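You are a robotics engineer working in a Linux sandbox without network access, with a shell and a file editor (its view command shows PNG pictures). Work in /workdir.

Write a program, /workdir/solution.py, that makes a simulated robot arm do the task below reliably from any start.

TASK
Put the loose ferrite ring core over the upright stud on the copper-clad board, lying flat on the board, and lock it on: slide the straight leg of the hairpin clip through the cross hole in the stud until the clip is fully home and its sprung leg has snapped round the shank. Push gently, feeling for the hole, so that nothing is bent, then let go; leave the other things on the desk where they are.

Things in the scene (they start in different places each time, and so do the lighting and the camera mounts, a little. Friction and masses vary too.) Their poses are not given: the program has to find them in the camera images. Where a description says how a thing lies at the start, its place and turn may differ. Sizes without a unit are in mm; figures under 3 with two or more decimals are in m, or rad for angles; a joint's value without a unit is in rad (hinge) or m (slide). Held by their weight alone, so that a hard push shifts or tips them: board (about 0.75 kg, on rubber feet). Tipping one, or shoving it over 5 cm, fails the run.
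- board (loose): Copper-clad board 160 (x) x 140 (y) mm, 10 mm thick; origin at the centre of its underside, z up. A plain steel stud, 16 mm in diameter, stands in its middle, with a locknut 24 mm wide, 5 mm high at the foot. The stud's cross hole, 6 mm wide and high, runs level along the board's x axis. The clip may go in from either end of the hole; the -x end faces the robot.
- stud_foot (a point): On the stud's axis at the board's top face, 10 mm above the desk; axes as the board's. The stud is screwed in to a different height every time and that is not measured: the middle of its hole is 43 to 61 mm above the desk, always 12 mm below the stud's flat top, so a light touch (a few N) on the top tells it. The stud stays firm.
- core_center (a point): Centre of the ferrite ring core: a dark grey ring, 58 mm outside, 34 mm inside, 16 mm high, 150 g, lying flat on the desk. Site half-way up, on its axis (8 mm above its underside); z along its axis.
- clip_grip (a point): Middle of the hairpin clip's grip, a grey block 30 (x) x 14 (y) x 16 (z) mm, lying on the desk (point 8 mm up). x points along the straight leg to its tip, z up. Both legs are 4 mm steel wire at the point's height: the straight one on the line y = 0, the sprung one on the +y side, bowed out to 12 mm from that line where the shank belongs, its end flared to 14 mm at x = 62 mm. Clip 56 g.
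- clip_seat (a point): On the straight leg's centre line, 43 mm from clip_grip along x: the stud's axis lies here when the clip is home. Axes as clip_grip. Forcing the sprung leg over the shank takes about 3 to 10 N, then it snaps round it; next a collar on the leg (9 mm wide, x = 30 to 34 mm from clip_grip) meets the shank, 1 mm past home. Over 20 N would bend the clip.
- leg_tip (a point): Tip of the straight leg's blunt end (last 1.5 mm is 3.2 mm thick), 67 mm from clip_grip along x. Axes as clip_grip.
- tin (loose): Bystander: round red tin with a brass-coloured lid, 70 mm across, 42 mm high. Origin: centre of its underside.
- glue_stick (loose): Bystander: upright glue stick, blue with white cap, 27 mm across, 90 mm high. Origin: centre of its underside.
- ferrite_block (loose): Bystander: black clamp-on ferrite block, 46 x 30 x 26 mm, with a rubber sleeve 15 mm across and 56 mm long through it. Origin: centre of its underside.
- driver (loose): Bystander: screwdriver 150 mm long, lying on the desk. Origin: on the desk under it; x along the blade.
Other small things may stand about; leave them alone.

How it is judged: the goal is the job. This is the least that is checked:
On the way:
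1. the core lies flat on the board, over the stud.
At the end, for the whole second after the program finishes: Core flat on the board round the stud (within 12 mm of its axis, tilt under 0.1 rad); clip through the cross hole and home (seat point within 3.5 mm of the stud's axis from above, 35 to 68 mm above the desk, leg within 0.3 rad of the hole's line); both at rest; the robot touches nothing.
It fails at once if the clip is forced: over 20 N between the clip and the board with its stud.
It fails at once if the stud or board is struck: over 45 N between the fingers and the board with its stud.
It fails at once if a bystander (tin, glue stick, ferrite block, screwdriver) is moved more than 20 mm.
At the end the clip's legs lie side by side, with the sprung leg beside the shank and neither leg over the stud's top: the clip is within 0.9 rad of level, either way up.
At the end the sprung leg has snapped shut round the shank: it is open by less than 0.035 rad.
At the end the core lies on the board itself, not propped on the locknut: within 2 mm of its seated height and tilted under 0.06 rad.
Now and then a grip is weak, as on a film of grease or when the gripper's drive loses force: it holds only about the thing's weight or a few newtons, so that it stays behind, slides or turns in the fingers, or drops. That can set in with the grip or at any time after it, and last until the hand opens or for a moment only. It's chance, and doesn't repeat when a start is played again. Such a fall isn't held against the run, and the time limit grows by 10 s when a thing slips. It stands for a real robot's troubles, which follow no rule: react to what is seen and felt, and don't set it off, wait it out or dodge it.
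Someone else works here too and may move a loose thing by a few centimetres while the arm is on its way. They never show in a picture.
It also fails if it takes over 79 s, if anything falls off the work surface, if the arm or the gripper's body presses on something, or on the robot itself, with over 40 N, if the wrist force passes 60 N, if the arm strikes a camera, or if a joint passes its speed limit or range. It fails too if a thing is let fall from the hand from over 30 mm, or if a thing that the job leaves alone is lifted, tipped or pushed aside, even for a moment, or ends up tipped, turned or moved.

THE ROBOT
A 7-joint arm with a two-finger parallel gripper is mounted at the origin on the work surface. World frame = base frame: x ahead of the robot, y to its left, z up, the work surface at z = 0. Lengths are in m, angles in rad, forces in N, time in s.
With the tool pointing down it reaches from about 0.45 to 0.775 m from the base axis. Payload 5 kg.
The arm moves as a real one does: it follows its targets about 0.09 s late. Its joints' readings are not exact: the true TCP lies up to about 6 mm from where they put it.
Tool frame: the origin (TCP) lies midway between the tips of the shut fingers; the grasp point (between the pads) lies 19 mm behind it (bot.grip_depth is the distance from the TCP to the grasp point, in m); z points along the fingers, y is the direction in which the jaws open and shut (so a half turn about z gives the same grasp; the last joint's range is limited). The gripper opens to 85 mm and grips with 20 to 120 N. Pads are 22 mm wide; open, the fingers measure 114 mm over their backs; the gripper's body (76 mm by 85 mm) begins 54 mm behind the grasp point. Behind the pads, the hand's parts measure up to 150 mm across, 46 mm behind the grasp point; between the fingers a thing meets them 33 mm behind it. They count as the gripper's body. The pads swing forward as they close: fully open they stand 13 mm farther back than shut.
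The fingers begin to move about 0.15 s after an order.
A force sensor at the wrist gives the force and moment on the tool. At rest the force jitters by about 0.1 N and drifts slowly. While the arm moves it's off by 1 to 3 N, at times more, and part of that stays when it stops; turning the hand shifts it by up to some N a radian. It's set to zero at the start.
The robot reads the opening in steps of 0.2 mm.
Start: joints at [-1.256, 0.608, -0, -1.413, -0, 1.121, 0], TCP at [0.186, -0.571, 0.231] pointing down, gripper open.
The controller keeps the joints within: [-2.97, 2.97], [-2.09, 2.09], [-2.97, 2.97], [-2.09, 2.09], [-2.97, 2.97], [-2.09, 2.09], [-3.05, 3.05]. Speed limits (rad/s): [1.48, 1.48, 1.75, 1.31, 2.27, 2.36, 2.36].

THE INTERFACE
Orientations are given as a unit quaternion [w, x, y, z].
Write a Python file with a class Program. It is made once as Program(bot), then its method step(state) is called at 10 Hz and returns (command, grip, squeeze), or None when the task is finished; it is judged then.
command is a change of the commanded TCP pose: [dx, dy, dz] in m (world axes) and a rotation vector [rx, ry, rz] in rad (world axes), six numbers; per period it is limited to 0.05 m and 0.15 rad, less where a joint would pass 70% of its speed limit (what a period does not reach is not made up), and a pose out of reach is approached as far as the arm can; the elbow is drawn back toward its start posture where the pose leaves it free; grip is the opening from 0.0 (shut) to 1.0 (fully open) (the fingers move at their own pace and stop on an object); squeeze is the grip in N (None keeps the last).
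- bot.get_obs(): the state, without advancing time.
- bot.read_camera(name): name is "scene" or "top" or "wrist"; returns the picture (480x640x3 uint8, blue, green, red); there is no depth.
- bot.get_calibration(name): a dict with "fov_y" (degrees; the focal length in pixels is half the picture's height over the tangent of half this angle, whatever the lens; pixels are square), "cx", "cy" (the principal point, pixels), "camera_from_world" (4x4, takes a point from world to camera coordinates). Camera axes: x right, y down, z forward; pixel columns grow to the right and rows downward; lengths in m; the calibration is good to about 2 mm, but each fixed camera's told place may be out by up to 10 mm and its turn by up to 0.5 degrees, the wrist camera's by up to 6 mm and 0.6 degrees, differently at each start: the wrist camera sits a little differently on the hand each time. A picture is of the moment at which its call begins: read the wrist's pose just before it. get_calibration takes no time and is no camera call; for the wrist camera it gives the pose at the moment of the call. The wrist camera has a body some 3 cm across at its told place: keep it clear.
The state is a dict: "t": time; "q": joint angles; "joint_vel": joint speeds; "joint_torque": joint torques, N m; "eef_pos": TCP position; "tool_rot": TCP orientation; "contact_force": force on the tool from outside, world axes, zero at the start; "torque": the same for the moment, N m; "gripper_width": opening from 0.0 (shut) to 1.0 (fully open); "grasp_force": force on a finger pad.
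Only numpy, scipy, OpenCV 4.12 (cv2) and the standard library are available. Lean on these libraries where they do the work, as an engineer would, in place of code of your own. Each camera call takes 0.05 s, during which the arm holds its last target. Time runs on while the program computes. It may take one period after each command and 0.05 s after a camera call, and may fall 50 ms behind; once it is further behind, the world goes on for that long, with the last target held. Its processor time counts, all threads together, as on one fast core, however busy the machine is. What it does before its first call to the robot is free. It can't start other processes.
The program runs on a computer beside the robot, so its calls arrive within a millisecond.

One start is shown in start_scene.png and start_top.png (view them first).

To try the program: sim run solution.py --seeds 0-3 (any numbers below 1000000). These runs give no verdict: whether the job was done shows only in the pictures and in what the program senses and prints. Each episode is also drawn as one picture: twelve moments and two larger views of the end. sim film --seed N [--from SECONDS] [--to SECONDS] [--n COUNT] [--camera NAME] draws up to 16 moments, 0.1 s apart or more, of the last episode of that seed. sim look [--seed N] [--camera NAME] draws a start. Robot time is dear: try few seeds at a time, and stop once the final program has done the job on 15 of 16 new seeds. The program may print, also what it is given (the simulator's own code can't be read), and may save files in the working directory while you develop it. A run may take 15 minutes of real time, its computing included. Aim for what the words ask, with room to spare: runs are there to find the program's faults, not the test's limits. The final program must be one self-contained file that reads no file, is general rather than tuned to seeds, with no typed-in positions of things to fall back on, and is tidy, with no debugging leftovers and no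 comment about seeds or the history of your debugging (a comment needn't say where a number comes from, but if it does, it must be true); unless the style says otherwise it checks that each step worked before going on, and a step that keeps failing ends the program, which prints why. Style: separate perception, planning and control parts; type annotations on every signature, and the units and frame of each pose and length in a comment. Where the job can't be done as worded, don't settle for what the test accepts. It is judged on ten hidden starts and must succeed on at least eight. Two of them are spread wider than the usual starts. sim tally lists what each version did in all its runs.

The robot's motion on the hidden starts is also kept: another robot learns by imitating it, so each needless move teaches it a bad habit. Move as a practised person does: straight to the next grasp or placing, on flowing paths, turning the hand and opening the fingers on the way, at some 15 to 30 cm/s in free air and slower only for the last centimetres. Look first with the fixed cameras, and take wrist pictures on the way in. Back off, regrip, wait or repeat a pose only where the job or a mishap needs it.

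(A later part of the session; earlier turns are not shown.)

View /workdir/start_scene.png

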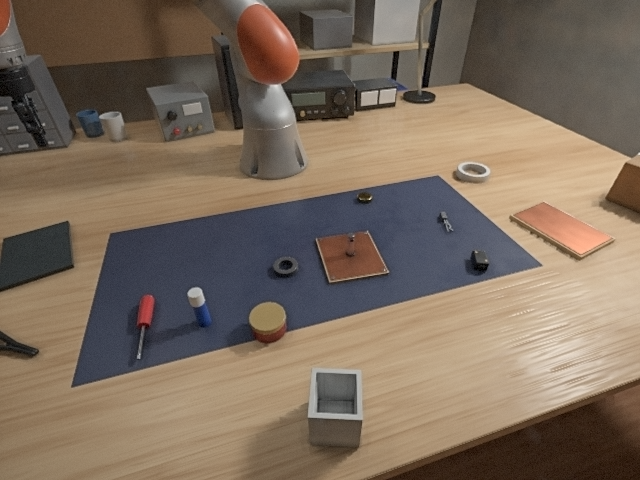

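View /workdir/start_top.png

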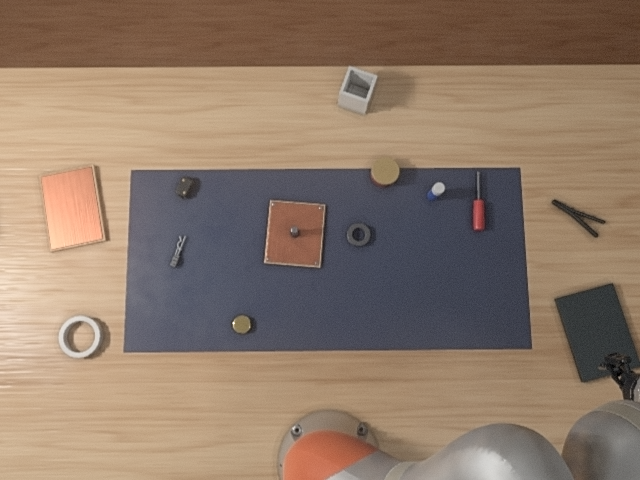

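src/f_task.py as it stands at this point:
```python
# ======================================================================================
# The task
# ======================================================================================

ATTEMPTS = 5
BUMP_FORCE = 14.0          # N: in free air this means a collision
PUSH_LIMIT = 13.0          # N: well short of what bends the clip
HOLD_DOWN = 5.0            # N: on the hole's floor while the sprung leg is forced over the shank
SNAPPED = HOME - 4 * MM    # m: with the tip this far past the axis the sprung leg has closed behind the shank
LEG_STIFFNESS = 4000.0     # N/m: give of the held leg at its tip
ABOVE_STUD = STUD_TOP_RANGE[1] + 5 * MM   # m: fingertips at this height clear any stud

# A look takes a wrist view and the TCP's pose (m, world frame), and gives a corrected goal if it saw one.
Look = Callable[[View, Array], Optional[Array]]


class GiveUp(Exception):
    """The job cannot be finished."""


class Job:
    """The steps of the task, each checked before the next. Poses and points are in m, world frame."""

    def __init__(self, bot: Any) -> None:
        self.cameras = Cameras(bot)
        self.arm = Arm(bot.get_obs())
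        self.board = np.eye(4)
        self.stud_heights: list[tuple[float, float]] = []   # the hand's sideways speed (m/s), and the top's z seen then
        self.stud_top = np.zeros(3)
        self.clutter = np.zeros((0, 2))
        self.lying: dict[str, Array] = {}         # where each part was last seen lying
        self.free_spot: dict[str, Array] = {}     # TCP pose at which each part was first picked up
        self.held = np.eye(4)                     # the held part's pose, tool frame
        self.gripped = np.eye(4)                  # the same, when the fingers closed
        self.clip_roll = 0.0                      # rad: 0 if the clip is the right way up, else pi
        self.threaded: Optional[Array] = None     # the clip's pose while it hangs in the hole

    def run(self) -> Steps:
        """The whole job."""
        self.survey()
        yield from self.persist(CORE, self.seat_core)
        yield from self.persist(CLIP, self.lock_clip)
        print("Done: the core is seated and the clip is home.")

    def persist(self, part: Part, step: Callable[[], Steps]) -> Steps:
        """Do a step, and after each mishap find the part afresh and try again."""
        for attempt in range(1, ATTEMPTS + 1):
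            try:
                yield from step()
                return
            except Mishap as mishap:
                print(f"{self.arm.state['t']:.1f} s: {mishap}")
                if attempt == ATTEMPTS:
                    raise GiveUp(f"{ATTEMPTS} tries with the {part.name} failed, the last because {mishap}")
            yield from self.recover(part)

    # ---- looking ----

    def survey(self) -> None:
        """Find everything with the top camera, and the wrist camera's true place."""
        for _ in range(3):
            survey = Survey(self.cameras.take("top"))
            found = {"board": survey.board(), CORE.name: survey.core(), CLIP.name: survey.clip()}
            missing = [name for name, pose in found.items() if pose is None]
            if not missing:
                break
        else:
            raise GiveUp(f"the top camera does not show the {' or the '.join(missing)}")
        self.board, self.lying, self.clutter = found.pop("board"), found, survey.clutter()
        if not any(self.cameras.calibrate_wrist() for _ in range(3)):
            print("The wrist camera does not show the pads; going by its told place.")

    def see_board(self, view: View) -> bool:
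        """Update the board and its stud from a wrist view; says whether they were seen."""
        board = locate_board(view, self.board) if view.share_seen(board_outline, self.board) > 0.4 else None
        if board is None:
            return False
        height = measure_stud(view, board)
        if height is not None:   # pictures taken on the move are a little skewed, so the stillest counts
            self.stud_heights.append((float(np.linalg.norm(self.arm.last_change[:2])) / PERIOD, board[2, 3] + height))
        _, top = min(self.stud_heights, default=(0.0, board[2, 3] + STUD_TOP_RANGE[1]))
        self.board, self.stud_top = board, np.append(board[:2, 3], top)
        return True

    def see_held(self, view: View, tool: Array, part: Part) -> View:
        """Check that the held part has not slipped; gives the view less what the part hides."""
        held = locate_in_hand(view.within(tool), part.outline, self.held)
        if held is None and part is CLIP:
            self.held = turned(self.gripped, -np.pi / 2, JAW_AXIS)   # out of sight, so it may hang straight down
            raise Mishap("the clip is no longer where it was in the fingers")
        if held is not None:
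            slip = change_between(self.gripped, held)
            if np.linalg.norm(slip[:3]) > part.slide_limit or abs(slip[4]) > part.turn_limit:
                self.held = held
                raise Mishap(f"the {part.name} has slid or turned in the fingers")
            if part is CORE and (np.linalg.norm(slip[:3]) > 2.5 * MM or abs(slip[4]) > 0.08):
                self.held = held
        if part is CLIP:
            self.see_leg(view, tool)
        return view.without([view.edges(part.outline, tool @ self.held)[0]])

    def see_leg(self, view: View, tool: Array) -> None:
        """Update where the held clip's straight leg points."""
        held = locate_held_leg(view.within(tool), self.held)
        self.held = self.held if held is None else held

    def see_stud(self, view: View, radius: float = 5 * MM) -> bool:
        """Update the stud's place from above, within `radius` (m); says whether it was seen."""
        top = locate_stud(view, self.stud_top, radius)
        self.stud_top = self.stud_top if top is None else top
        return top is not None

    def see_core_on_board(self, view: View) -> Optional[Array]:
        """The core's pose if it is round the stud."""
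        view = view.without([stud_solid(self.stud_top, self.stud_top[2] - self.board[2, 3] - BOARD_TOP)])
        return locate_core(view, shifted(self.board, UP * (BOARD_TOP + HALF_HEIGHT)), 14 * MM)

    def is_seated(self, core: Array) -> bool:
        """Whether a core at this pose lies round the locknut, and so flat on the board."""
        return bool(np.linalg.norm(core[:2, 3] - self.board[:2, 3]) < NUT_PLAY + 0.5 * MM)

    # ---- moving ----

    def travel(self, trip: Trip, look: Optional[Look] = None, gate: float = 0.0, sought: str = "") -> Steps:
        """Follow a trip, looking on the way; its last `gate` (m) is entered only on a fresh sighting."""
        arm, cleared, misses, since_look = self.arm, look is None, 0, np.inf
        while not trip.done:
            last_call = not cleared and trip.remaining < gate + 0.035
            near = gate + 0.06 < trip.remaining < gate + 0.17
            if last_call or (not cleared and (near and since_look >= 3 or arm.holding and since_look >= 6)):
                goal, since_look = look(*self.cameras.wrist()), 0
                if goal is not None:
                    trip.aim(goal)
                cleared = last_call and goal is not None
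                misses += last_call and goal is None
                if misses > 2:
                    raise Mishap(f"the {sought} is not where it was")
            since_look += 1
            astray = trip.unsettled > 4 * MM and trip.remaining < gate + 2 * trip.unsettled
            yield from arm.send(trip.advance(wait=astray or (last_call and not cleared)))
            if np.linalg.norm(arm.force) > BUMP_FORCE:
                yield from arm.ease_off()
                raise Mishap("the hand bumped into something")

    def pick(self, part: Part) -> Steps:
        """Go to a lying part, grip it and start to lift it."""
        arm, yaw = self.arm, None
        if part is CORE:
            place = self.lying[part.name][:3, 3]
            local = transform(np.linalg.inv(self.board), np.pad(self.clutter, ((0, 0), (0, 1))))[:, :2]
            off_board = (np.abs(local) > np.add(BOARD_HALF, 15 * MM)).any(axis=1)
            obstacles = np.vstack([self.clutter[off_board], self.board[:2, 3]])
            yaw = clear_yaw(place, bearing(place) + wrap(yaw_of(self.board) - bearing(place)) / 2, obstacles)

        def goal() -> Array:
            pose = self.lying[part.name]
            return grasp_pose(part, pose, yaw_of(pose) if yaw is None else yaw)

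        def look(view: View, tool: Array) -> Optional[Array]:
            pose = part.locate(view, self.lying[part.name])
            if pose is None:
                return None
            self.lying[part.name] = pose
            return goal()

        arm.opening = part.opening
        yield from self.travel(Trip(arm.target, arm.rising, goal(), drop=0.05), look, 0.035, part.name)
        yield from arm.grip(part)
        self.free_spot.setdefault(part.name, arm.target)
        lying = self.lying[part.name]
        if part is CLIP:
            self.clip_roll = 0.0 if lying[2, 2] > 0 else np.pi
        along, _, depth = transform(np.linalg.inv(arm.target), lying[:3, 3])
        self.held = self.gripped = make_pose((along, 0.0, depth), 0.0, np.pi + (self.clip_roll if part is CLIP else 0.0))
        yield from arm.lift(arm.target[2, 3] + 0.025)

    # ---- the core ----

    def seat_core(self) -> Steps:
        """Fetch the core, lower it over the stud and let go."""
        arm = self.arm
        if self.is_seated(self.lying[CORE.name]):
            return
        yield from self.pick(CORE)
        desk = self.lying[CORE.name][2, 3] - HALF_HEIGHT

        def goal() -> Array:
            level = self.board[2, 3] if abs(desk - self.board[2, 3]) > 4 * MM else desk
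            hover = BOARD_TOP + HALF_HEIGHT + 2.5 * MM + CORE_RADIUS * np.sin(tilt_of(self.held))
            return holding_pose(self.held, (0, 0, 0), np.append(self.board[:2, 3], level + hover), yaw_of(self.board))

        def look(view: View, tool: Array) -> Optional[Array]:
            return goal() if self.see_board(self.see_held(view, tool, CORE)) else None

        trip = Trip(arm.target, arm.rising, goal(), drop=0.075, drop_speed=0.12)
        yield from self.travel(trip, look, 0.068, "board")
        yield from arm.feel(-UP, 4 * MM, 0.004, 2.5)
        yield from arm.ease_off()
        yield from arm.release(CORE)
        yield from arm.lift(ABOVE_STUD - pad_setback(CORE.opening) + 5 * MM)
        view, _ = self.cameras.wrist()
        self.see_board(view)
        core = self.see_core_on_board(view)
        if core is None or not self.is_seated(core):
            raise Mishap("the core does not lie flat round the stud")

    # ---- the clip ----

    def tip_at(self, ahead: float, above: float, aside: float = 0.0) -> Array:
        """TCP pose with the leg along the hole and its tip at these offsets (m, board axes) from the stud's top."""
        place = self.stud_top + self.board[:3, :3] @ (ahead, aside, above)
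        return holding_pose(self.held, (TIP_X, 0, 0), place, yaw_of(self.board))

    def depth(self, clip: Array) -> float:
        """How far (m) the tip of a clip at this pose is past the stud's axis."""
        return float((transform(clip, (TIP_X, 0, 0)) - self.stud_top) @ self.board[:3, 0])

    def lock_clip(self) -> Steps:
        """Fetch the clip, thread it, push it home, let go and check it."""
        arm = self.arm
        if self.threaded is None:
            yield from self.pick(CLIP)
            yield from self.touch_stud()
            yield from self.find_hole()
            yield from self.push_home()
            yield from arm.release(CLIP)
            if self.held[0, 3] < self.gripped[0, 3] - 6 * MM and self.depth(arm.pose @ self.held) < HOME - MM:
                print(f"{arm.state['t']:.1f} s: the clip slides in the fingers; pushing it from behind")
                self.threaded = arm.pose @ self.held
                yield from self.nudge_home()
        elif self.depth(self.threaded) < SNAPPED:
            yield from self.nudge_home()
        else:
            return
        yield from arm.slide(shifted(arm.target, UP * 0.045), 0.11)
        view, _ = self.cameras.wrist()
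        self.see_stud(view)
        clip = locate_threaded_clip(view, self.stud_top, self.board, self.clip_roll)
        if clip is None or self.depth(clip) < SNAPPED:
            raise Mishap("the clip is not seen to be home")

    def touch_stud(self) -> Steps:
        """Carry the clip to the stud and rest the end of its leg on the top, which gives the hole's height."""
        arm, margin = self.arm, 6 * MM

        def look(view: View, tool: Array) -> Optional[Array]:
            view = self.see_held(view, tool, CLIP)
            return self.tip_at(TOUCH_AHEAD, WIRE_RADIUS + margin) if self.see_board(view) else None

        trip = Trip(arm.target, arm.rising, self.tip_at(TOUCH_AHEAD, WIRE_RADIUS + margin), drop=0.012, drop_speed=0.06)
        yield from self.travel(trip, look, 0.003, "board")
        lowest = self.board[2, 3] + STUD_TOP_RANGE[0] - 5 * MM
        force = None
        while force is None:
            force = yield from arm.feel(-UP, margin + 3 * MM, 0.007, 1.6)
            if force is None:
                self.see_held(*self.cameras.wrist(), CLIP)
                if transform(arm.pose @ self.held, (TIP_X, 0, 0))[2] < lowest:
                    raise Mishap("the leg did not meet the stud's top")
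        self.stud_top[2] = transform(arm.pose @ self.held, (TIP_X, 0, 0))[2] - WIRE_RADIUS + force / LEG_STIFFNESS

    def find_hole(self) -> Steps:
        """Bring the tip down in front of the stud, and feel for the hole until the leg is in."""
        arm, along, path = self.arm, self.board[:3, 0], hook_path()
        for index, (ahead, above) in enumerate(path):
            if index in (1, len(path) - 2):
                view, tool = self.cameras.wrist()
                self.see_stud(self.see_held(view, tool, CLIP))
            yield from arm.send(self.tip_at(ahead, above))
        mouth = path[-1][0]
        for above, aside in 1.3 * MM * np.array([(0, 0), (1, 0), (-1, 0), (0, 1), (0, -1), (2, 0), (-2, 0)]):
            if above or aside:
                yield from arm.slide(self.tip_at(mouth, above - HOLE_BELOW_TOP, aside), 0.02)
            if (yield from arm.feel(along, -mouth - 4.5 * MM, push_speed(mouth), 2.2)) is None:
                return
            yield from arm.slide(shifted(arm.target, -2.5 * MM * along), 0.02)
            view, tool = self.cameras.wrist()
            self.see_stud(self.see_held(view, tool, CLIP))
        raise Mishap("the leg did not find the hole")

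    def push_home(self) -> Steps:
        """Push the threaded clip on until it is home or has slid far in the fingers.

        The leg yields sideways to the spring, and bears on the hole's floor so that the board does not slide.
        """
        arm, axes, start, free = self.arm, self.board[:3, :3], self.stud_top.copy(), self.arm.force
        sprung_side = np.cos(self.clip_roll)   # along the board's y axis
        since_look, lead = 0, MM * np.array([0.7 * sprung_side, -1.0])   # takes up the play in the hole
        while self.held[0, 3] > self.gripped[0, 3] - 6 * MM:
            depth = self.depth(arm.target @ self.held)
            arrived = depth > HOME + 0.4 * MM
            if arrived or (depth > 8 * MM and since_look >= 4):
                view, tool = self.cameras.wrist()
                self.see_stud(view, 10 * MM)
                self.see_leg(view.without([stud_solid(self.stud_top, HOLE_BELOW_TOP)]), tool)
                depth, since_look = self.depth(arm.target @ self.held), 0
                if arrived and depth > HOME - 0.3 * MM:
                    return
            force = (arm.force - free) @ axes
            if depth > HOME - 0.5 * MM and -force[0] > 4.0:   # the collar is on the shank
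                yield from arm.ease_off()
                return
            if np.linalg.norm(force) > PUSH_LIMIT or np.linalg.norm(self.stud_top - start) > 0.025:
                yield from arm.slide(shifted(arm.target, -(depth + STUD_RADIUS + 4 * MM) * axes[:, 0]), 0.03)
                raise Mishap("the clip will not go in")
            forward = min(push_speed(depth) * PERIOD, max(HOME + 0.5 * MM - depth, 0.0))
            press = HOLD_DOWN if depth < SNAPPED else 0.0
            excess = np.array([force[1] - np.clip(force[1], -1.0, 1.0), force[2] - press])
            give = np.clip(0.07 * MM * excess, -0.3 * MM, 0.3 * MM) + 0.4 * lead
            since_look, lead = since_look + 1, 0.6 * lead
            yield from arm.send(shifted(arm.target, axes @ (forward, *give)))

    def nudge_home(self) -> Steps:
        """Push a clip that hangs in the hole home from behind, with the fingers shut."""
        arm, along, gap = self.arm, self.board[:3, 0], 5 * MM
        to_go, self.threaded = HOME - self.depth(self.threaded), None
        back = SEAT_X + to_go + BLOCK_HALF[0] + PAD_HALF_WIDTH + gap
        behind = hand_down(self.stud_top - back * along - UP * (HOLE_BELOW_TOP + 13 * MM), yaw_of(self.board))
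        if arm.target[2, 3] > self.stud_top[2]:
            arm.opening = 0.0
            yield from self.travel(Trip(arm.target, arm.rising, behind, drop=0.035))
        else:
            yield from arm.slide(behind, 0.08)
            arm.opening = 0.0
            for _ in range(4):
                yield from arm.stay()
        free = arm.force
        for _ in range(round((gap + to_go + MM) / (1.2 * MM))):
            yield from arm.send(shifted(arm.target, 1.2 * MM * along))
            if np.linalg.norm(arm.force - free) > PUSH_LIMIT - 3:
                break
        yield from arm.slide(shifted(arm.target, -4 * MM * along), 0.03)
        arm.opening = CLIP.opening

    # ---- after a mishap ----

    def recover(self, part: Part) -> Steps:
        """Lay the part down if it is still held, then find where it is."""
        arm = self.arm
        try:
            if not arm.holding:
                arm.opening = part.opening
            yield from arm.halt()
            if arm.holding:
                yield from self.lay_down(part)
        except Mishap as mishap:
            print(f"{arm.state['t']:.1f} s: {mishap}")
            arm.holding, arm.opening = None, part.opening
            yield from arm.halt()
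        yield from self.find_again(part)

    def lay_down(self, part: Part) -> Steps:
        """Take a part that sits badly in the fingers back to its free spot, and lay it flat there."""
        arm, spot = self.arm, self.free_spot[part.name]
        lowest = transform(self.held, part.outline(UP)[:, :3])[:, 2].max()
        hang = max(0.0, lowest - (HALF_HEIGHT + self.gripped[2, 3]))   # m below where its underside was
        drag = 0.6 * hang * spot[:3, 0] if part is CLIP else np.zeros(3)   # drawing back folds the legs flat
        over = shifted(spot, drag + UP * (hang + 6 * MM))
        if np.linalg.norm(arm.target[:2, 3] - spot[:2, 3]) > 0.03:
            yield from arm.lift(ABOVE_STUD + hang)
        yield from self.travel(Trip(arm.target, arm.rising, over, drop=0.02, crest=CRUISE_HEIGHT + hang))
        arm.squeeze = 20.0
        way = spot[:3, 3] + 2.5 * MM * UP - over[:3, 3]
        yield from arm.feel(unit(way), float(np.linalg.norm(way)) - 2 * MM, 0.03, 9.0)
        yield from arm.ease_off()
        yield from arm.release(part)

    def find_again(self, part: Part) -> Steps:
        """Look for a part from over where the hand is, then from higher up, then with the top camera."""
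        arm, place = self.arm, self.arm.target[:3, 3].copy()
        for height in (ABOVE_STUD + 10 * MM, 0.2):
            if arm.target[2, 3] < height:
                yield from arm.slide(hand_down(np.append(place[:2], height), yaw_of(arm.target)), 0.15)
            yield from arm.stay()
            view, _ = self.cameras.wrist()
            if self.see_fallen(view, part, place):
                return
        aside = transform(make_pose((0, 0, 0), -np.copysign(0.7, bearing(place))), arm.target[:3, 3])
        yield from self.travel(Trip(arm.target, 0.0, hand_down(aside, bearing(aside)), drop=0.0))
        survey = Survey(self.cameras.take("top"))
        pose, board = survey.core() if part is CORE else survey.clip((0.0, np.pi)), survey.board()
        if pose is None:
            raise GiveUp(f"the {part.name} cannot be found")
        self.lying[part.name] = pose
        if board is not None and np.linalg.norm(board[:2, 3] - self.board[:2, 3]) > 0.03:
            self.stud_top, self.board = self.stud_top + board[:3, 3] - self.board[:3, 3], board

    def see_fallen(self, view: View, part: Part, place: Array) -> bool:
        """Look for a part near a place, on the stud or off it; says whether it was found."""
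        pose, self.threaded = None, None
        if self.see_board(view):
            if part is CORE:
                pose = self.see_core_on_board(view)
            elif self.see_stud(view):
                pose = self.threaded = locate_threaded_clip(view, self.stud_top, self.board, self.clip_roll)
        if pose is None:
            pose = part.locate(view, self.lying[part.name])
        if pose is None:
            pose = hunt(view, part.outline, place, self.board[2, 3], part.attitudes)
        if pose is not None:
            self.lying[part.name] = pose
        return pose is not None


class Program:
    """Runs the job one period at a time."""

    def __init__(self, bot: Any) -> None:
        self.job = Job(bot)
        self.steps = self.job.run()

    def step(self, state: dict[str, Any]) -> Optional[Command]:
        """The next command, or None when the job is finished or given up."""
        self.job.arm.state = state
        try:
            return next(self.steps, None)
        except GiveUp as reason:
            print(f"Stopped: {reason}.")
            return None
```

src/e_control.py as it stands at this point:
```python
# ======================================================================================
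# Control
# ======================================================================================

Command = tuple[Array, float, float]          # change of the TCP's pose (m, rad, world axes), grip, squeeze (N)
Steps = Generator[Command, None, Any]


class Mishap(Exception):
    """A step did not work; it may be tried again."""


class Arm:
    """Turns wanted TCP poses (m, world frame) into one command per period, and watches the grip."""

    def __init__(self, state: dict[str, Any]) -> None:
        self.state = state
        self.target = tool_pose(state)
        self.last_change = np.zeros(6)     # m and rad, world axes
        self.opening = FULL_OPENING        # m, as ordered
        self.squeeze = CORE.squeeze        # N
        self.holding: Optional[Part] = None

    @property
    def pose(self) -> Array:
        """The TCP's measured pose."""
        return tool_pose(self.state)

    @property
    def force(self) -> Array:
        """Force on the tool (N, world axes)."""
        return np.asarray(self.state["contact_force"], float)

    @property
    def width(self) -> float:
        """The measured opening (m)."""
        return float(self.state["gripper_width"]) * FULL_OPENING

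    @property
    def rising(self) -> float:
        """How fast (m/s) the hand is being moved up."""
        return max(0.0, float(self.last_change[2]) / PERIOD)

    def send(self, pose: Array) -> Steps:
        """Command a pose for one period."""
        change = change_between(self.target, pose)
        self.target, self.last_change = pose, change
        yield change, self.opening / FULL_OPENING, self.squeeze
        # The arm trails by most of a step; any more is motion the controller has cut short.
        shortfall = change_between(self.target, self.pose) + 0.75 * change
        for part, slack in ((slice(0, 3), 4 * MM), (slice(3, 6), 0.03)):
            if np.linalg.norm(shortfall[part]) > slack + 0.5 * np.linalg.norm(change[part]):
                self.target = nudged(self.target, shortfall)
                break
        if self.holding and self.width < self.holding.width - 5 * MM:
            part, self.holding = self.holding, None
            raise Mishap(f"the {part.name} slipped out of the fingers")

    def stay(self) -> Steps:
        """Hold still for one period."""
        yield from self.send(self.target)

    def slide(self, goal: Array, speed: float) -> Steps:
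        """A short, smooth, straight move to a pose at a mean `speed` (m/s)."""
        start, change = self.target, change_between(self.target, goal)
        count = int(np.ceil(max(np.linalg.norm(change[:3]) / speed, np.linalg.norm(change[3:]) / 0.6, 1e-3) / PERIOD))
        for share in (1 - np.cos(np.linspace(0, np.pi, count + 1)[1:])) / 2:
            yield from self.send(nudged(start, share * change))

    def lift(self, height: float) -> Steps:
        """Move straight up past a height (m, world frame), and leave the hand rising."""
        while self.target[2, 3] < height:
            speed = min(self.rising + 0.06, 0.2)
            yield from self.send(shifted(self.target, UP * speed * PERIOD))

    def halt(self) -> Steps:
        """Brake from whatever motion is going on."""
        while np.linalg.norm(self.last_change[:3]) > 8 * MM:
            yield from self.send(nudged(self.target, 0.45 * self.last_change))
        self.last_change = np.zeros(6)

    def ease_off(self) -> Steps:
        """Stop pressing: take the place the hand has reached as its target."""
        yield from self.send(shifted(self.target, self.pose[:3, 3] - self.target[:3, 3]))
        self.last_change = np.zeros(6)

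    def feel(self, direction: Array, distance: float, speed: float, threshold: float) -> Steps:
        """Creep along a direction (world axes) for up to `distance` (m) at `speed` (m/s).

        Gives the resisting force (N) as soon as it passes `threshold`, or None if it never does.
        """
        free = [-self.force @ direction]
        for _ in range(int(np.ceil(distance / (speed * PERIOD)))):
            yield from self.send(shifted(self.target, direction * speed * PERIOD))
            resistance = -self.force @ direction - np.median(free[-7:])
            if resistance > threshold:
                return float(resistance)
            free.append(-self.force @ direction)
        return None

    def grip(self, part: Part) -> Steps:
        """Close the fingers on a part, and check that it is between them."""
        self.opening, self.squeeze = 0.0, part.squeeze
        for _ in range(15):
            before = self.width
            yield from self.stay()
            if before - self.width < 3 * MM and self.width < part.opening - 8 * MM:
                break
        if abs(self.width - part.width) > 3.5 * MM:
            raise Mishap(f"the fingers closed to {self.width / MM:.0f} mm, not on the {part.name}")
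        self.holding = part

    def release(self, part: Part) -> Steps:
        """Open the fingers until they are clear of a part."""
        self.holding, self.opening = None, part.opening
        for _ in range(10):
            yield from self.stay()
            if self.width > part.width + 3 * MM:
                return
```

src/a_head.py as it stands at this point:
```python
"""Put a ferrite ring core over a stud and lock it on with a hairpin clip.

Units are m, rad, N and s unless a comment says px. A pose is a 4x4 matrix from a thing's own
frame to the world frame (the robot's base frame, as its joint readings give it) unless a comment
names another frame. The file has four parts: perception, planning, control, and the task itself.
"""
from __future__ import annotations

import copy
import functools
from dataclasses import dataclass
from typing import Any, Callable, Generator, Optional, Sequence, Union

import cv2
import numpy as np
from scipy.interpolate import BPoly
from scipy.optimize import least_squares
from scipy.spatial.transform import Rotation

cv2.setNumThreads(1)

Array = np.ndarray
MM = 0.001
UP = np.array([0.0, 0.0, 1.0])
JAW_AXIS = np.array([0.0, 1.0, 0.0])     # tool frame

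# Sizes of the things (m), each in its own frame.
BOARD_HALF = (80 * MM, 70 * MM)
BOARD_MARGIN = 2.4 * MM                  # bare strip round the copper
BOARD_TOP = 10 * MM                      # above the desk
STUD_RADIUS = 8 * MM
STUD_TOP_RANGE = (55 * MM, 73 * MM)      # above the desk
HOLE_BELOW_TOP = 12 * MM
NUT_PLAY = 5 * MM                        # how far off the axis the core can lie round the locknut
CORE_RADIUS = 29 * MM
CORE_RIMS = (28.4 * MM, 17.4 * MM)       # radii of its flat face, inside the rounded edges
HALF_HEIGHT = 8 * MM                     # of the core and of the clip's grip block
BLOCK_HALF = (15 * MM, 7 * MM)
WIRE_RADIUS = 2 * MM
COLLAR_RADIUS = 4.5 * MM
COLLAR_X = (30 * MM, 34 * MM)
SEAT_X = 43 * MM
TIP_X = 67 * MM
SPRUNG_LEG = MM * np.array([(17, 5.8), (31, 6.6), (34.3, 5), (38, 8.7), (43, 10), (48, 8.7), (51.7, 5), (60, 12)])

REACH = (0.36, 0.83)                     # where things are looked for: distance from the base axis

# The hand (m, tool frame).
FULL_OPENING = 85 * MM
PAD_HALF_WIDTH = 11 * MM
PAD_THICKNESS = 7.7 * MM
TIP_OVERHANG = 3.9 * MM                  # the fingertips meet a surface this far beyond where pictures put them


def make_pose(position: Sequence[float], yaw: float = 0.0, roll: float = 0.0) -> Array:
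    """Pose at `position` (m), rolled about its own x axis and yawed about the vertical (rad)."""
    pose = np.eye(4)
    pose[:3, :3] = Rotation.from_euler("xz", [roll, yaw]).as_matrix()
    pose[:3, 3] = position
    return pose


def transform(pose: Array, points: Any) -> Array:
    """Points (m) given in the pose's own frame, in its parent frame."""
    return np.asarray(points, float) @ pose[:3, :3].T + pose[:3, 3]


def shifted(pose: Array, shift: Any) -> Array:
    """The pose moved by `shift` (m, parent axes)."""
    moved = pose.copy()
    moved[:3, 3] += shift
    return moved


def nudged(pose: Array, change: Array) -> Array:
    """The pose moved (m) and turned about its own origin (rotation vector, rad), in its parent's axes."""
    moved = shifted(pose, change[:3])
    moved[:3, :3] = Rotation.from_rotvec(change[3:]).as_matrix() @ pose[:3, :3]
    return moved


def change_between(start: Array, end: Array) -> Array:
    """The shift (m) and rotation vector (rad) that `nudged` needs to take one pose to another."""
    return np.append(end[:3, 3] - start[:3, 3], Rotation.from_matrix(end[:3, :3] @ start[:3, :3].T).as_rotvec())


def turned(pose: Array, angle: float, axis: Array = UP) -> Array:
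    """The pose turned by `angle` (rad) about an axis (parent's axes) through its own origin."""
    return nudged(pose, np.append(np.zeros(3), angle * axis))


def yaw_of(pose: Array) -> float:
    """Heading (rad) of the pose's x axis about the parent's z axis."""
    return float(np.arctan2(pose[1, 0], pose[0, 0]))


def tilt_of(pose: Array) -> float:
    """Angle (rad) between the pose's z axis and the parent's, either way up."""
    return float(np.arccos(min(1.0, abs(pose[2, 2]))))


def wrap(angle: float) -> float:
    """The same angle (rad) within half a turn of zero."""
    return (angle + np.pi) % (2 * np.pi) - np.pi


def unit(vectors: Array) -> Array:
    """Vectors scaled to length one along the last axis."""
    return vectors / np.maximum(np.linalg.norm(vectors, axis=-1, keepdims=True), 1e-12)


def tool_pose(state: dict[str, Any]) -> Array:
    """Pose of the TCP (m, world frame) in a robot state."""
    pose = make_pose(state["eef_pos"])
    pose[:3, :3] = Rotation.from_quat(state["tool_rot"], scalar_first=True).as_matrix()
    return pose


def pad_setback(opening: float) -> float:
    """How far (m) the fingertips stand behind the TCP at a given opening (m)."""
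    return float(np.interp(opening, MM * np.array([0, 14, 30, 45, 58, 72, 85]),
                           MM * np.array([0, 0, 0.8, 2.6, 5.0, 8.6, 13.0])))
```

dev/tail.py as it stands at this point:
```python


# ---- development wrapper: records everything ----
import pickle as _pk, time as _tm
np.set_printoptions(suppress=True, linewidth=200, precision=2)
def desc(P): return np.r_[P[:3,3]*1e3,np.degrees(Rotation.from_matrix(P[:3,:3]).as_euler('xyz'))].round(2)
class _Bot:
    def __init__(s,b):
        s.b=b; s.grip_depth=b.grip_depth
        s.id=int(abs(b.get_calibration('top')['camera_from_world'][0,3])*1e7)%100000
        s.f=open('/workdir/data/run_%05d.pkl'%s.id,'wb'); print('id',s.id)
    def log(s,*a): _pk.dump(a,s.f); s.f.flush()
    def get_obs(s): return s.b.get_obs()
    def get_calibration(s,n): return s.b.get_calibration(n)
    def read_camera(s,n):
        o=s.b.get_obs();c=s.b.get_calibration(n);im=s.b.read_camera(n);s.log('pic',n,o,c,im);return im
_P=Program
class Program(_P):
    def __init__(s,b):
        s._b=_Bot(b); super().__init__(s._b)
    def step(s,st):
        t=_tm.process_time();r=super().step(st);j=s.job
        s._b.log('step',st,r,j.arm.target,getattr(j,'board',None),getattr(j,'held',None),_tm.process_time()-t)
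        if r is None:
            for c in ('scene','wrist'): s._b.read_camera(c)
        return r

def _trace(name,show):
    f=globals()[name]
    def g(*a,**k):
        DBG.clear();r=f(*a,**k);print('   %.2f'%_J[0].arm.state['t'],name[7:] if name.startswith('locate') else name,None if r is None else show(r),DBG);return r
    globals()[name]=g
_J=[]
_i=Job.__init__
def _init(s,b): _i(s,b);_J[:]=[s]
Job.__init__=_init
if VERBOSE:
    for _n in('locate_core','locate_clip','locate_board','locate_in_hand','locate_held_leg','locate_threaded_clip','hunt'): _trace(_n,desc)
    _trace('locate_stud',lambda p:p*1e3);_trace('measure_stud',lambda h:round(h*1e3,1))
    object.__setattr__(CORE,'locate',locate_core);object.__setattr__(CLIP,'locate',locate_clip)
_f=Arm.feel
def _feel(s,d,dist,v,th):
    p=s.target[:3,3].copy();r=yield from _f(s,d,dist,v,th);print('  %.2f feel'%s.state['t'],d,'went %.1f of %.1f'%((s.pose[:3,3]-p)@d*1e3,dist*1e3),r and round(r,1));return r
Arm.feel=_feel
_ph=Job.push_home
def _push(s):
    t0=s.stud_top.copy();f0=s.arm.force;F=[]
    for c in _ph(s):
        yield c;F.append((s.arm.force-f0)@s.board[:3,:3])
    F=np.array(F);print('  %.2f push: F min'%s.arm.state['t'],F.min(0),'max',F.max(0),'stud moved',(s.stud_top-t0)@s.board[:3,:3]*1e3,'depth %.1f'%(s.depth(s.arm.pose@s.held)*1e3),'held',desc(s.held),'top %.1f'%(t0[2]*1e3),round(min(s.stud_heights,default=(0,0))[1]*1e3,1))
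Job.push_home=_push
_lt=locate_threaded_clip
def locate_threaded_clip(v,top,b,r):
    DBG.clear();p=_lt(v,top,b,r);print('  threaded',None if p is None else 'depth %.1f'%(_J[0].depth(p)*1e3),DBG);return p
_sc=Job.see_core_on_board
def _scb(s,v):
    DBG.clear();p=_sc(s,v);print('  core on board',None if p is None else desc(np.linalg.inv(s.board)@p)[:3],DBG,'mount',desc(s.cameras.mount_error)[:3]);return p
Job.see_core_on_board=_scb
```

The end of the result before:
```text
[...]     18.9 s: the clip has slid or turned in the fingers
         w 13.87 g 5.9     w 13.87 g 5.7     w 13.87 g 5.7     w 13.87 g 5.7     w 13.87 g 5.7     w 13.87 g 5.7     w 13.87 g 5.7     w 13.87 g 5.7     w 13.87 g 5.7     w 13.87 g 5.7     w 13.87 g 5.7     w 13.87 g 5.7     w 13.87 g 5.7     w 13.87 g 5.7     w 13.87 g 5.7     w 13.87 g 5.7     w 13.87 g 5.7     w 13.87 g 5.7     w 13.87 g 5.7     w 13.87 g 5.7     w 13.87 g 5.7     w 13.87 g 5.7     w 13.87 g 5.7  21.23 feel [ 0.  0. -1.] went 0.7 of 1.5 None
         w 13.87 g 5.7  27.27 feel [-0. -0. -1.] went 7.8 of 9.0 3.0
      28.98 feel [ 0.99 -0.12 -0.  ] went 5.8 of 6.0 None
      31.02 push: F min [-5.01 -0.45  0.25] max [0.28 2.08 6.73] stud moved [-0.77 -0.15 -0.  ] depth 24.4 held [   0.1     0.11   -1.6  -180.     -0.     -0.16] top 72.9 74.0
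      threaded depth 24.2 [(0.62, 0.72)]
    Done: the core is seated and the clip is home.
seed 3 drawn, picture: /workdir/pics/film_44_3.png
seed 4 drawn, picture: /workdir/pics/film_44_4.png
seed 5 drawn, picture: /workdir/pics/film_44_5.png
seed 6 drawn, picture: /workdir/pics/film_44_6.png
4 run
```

```bash
cd /workdir; sim film --seed 3 --from 16.2 --to 19.2 --n 16 --camera wrist; sim film --seed 5 --from 20.2 --to 33 --n 16 --camera wrist
cat > dev/t8.py <<'E'
exec(open('dev/u.py').read())
for i,truth in ((61609,56.7),(23205,67.5),(2958,59),(44850,72.8),(28308,71.8),(18104,66.6),(2062,61.7)):
    S,V=views(i);out=[];sz=[];zb=[]
    for o,v,tool in V:
        st=min(S,key=lambda s:abs(s[0]['t']-o['t']));B=st[3]
        if st[4] is not None and o['gripper_width']*85<60 and not 20<o['gripper_width']*85<50: v=v.without([v.edges(clip_outline if o['gripper_width']<.2 else core_outline,tool@st[4])[0]])
        if v.share_seen(board_outline,B)<.4: continue
        b=locate_board(v,B)
        if b is None: continue
        h=measure_stud(v,b)
        if h is not None: out.append('%.1f:%.1f/%.1f(w%d)'%(o['t'],h*1e3+b[2,3]*1e3-truth,h*1e3-truth,o['gripper_width']*85))
        elif o['gripper_width']<.2 and tool[2,3]*1e3>truth+5:
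            p=locate(v,stud_outline,[([shifted(b,UP*z*MM) for z in range(54,76,2)],3*MM,.4*MM)],[MM,MM,5*MM]+[FIXED]*3)
            if p is not None: sz.append('%.0f:%.1f'%(tool[2,3]*1e3-truth,p[2,3]*1e3-truth))
        if 54<o['gripper_width']*85<59: zb.append(b[2,3]*1e3)
    W=np.array([s[0]['gripper_width']*85 for s in S]);Z=np.array([s[0]['eef_pos'][2]*1e3 for s in S]);k=np.where((W>54)&(W<59))[0]
    print(i,*out,'\n    size',*sz,'\n    core grasp z %.1f  set z %.1f'%(Z[k[1]],Z[k[-1]]),np.array(zb))
E
python3 dev/t8.py
```

```text
picture: /workdir/pics/part_0_3.png
picture: /workdir/pics/part_1_5.png
61609 5.2:2.1/-0.7(w56) 5.5:0.8/-2.3(w56) 8.1:3.5/2.8(w77) 8.7:-3.3/-2.6(w34) 9.0:0.2/1.2(w34) 11.3:-0.1/0.4(w11) 11.6:0.7/-1.9(w11) 21.9:-0.8/-0.1(w34) 23.7:-0.6/0.3(w11) 29.2:0.9/1.3(w12) 29.5:0.6/-1.9(w12) 
    size 57:1.3 57:2.2 
    core grasp z 4.4  set z 126.6 [2.98 2.78 3.03 0.05]
23205 5.0:1.2/-2.8(w56) 5.4:-1.0/-1.6(w56) 5.7:-3.4/-4.0(w64) 6.0:-4.2/-4.7(w35) 6.4:-5.0/-5.7(w75) 6.7:-1.9/-2.6(w77) 11.6:-2.5/-4.1(w77) 12.5:-3.9/-2.9(w34) 15.2:-2.2/-1.9(w11) 15.5:-5.2/-4.1(w11) 
    size 48:-2.2 
    core grasp z 5.0  set z 124.7 [ 3.98  0.53  1.02  0.27 -0.  ]
2958 5.3:-3.9/-4.1(w56) 13.0:-1.7/-2.1(w56) 15.5:-1.8/-3.1(w77) 20.3:-4.4/-4.6(w11) 20.7:-3.9/-3.2(w19) 32.9:-6.0/-4.0(w12) 33.5:-4.2/-3.2(w12) 33.9:-3.2/-2.7(w12) 
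    size 71:-2.1 65:-2.5 43:-2.3 
    core grasp z 3.2  set z 121.4 [0.89 0.17 0.95 1.46 0.37 0.76]
44850 7.9:-0.4/-0.7(w56) 8.3:-1.7/-1.6(w56) 11.0:1.2/-0.7(w77) 15.1:4.6/0.8(w13) 15.4:-3.6/-5.8(w13) 24.9:4.8/0.9(w12) 25.3:-3.5/-5.7(w12) 
    size 51:0.9 51:0.8 
    core grasp z 5.2  set z 124.0 [ 0.32 -0.05  0.68]
28308 6.0:5.4/-2.3(w57) 6.3:0.8/-4.5(w57) 6.7:-0.7/-3.3(w57) 9.2:-2.5/-4.0(w77) 10.2:-2.4/-1.8(w34) 19.3:-4.1/-2.7(w12) 19.7:-5.7/-4.8(w12) 
    size 43:-5.6 
    core grasp z 0.2  set z 120.8 [7.75 5.28 2.66 1.72]
18104 4.2:-1.2/-0.7(w77) 8.2:-3.8/-3.7(w56) 8.5:-4.9/-3.5(w56) 11.2:1.0/0.3(w77) 11.8:-1.5/-0.7(w34) 12.1:-1.8/-0.7(w34) 12.4:0.1/1.4(w34) 14.8:0.7/0.3(w12) 15.2:1.0/1.9(w12) 15.5:0.3/1.9(w12) 21.6:-6.5/-6.5(w34) 21.6:-7.3/-6.9(w34) 
    size 53:1.7 38:0.4 
    core grasp z -0.4  set z 123.4 [ 0.7  -0.14 -1.39 -1.33]
2062 8.1:-0.8/-0.9(w56) 8.5:-2.6/-2.5(w56) 8.7:-2.5/-2.6(w56) 11.5:-1.9/-2.5(w77) 12.5:0.1/-1.5(w34) 15.7:-1.6/-2.7(w12) 16.0:-3.9/-4.3(w12) 
    size 67:-2.1 46:-2.2 
    core grasp z 0.6  set z 122.1 [ 0.07 -0.08  0.07  0.58  0.76]
```

View /workdir/pics/part_0_3.png

View /workdir/pics/part_1_5.png

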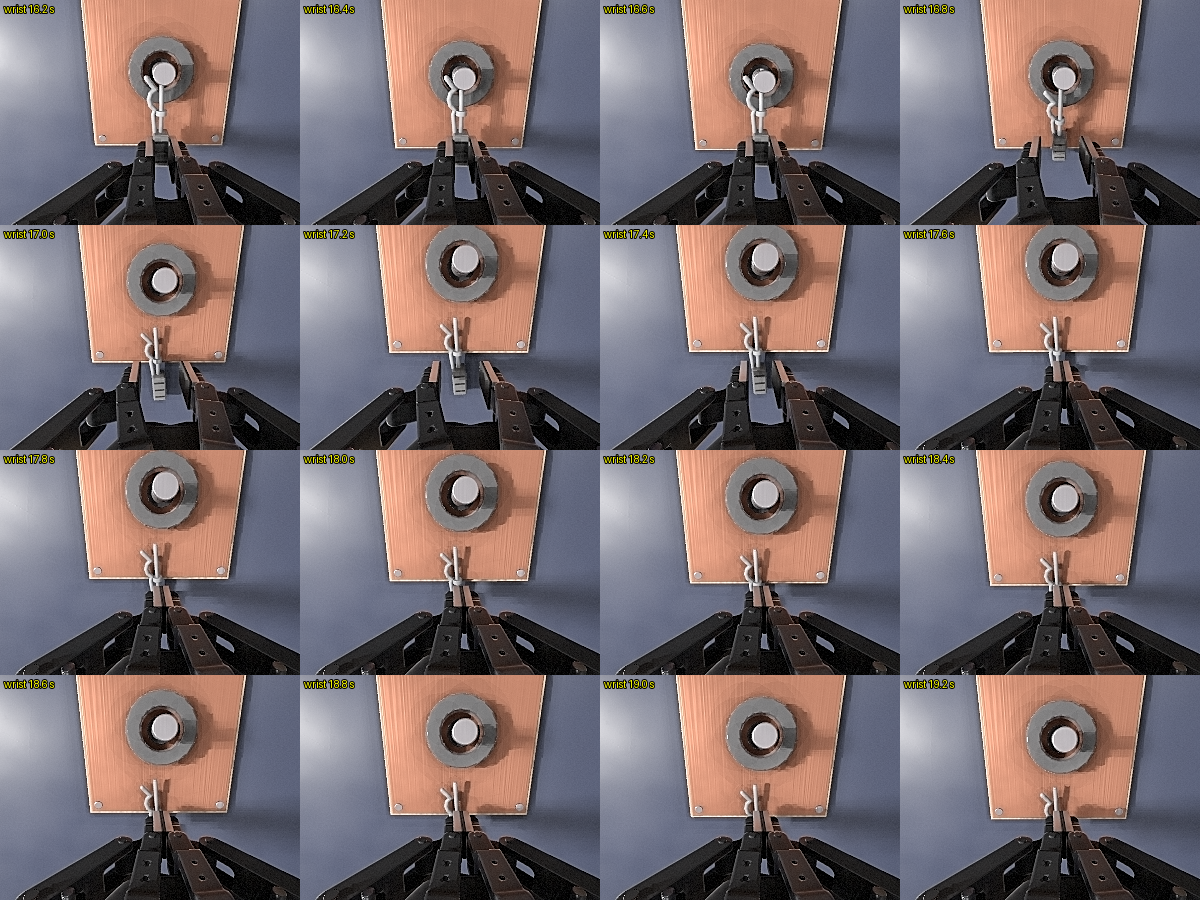

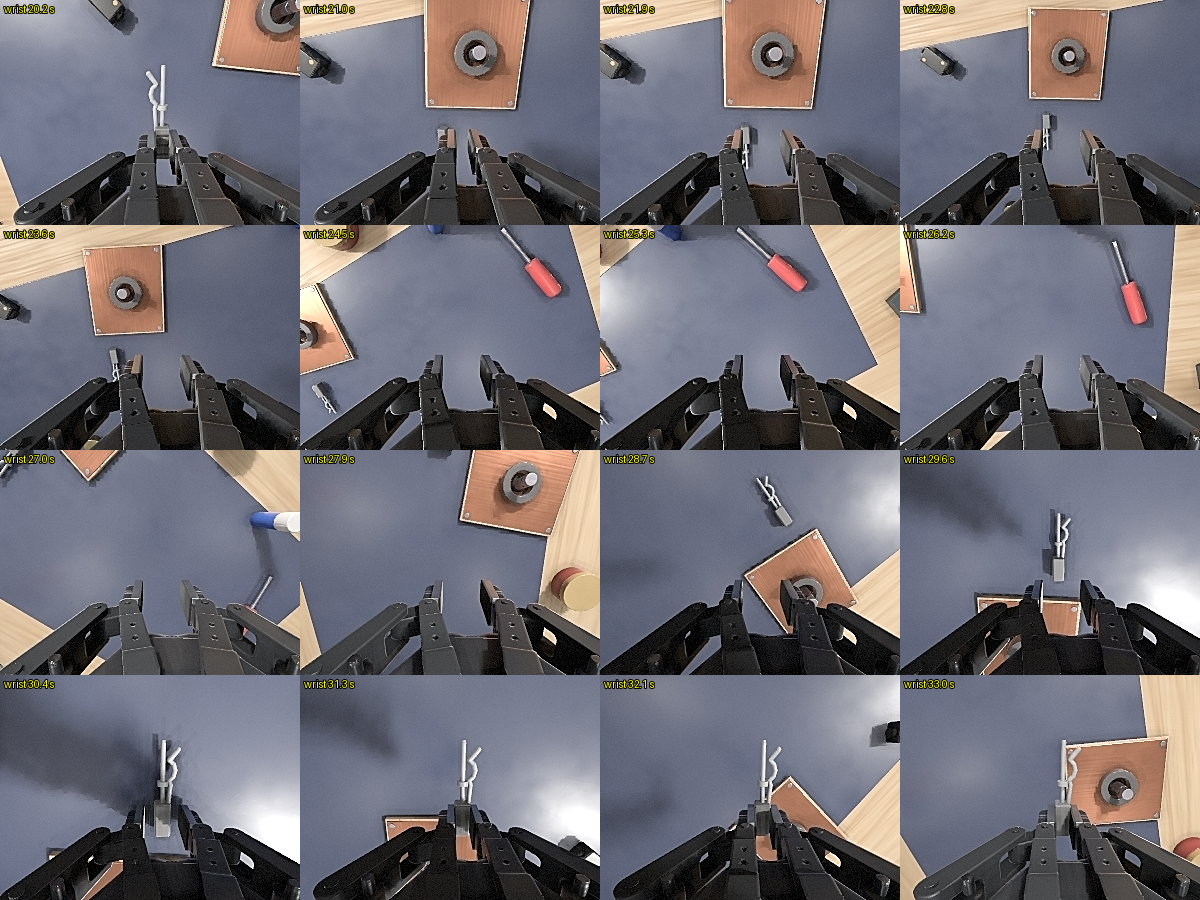

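```bash
cd /workdir; python3 - <<'E'
exec(open('dev/ed.py').read())
s=open('src/f_task.py').read()
a=s.index('    def lock_clip');b=s.index('        yield from arm.slide(shifted(arm.target, UP * 0.045)')
s=s[:a]+'''    def lock_clip(self) -> Steps:
        """Fetch the clip, thread it, push it home, let go and check it."""
        arm = self.arm
        if self.threaded and self.depth(self.lying[CLIP.name]) > SNAPPED:
            return
        yield from self.pick(CLIP)
        if not self.threaded:
            yield from arm.lift(arm.target[2, 3] + 0.025)
            yield from self.touch_stud()
            yield from self.find_hole()
        yield from self.push_home()
        yield from arm.release(CLIP)
'''+s[b:]
a=s.index('    def push_home');b=s.index('    # ---- after a mishap')
s=s[:a]+'''    def push_home(self) -> Steps:
        """Push the threaded clip on until it is home.

        The leg yields sideways to the spring, and bears on the hole's floor so that the board does not slide.
        """
        arm, axes, start, free = self.arm, self.board[:3, :3], self.stud_top.copy(), self.arm.free_force
        sprung_side = np.cos(self.clip_roll)                  # along the board's y axis
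        play = MM * np.array([0.7 * sprung_side, -1.0])       # m, sideways and up: what the hole has to spare
        if self.threaded:
            play = np.zeros(2)
        given, since_look = np.zeros(2), 0
        while True:
            depth = self.depth(arm.target @ self.held)
            arrived = depth > HOME + 0.4 * MM
            if arrived or (depth > 8 * MM and since_look >= 4):
                view, tool = self.cameras.wrist()
                self.see_stud(view, 10 * MM)
                self.see_leg(view.without([stud_solid(self.stud_top, HOLE_BELOW_TOP)]), tool)
                depth, since_look = self.depth(arm.target @ self.held), 0
                if arrived and depth > HOME - 0.3 * MM:
                    return
            force = (arm.force - free) @ axes
            if depth > HOME - 0.5 * MM and -force[0] > 4.0:   # the collar is on the shank
                yield from arm.ease_off()
                return
            slid = self.gripped[0, 3] - self.held[0, 3] > (12 * MM if depth > SNAPPED else 5 * MM)
            shoved = np.linalg.norm(self.stud_top - start)
            if slid and depth > SNAPPED:
                return
            if slid or np.linalg.norm(force) > PUSH_LIMIT or shoved > 0.015:
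                yield from arm.slide(shifted(arm.target, axes @ (-2 * MM, *-given)), 0.02)
                yield from arm.slide(shifted(arm.target, -(depth + STUD_RADIUS + 3 * MM) * axes[:, 0]), 0.04)
                raise Mishap("the clip slides in the fingers" if slid else "the clip will not go in")
            press = 0.0 if depth > SNAPPED else HOLD_DOWN + (3.0 if shoved > 2.5 * MM else 0.0)
            excess = np.array([force[1] - np.clip(force[1], -1.0, 1.0), force[2] - press])
            give = np.clip(0.07 * MM * excess, -0.3 * MM, 0.3 * MM) + 0.4 * play
            give = np.clip(given + give, -3.5 * MM, 3.5 * MM) - given
            given, play, since_look = given + give, 0.6 * play, since_look + 1
            forward = np.clip(HOME + 0.5 * MM - depth, 0.0, push_speed(depth) * PERIOD)
            yield from arm.send(shifted(arm.target, axes @ (forward, *give)))

'''+s[b:]
open('src/f_task.py','w').write(s)
sub('src/f_task.py',
('''        self.threaded: Optional[Array] = None     # the clip's pose while it hangs in the hole''','''        self.threaded = False                     # whether the clip was found hanging in the hole'''),
('''        self.stud_heights: list[tuple[float, float]] = []   # the hand's sideways speed (m/s), and the top's z seen then
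''','''        self.stud_heights: list[float] = []       # z of the stud's top, as seen in each slanted view
'''),
('''        if height is not None:   # pictures taken on the move are a little skewed, so the stillest counts
            self.stud_heights.append((float(np.linalg.norm(self.arm.last_change[:2])) / PERIOD, board[2, 3] + height))
        _, top = min(self.stud_heights, default=(0.0, board[2, 3] + STUD_TOP_RANGE[1]))
''','''        if height is not None:
            self.stud_heights.append(board[2, 3] + height)
        top = np.median(self.stud_heights or [board[2, 3] + STUD_TOP_RANGE[1]])
'''),
('''gate: float = 0.0, sought: str = "") -> Steps:
        """Follow a trip, looking on the way; its last `gate` (m) is entered only on a fresh sighting."""''',
'''gate: float = 0.0, sought: str = "") -> Steps:
        """Follow a trip, looking on the way; its last `gate` (m) is entered only on a fresh sighting.

        Contact in the last few millimetres ends the trip early; anywhere else it is a mishap.
        """'''),
('''                raise Mishap("the hand bumped''','''                if trip.remaining < 3 * MM:
                    return
                raise Mishap("the hand bumped'''),
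('''        """Go to a lying part, grip it and start to lift it."""''','''        """Go to a lying part and grip it."""'''),
('''        yield from arm.lift(arm.target[2, 3] + 0.025)

    # ---- the core''','''
    # ---- the core'''),
('''        desk = self.lying[CORE.name][2, 3] - HALF_HEIGHT
''','''        yield from arm.lift(arm.target[2, 3] + 0.025)
        desk = self.lying[CORE.name][2, 3] - HALF_HEIGHT   # if it lay on the desk, the surest measure of the level
'''),
('abs(desk - self.board[2, 3]) > 4 * MM','abs(desk - self.board[2, 3]) > 6 * MM'),
('HALF_HEIGHT + 2.5 * MM + CORE','HALF_HEIGHT + 4.5 * MM + CORE'),('arm.feel(-UP, 4 * MM, 0.004, 2.5)','arm.feel(-UP, 6.5 * MM, 0.005, 2.5)'),
('margin = self.arm, 6 * MM','margin = self.arm, 6.5 * MM'),
('''        pose, self.threaded = None, None
''','''        pose, self.threaded = None, False
'''),
('''                pose = self.threaded = locate_threaded_clip(view, self.stud_top, self.board, self.clip_roll)
''','''                pose = locate_threaded_clip(view, self.stud_top, self.board, self.clip_roll)
                self.threaded = pose is not None
'''),
('''            pose = part.locate(view, self.lying[part.name])
            if pose is None:
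                return None
''','''            if self.threaded:
                pose = locate_threaded_clip(view, self.stud_top, self.board, self.clip_roll)
            else:
                pose = part.locate(view, self.lying[part.name])
            if pose is None:
                return None
'''),
('''            if arm.target[2, 3] < height:
''','''            if height > 0.1:
                arm.opening = FULL_OPENING   # so that the fingers hide less
            if arm.target[2, 3] < height:
'''))
s=open('src/e_control.py').read()
a=s.index('        free = [-self.force');b=s.index('    def grip')
s=s[:a]+'''        for steps_left in range(int(np.ceil(distance / (speed * PERIOD))), -1, -1):
            resistance = float((self.free_force - self.force) @ direction)
            if resistance > threshold:
                return resistance
            if steps_left:
                yield from self.send(shifted(self.target, direction * speed * PERIOD))
        return None

'''+s[b:]
open('src/e_control.py','w').write(s)
sub('src/e_control.py',('''        self.opening = FULL''','''        self.recent_forces = deque([self.force], maxlen=7)
        self.opening = FULL'''),
('''    @property
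    def width''','''    @property
    def free_force(self) -> Array:
        """What the sensor has mostly read of late (N, world axes): its offset and the load's weight."""
        return np.median(self.recent_forces, axis=0)

    @property
    def width'''),
('''        yield change, self''','''        self.recent_forces.append(self.force)
        yield change, self'''))
sub('src/a_head.py',('from dataclasses','from collections import deque\nfrom dataclasses'))
sub('dev/tail.py',("round(min(s.stud_heights,default=(0,0))[1]*1e3,1)","round(np.median(s.stud_heights)*1e3,1)"))
E
cat > dev/t9.py <<'E'
exec(open('dev/u.py').read())
S,V=views(2958);ims=[]
for o,v,tool in V:
    if 21<o['t']<24:
        DBG.clear();t=time.process_time();att=[make_pose((0,0,0),y,r) for y in np.linspace(0,2*np.pi,48,endpoint=False) for r in (0,np.pi)]
        r=search(v,clip_outline,[shifted(a,(*tool[:2,3],.013)) for a in att],.15,.002);print(o['t'],r.quality,desc(r.pose),time.process_time()-t)
        p=hunt(v,clip_outline,tool[:3,3],0,att);print(p is not None and desc(p),DBG,time.process_time()-t);ims.append(draw(v,clip_outline,r.pose,3,60))
sheet(ims,2)
E
python3 dev/t9.py
```

View /workdir/pics/a.png

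```text
21.1917 0.4741290807723999 [653.33 102.8   13.   180.     0.   -15.  ] 0.5071743559999999
False [] 1.0288157019999997
22.4417 0.48926717042922974 [701.47 -59.16  13.   180.     0.   165.  ] 0.36339417399999974
False [(0.48, 0.51)] 0.8391178949999998
```

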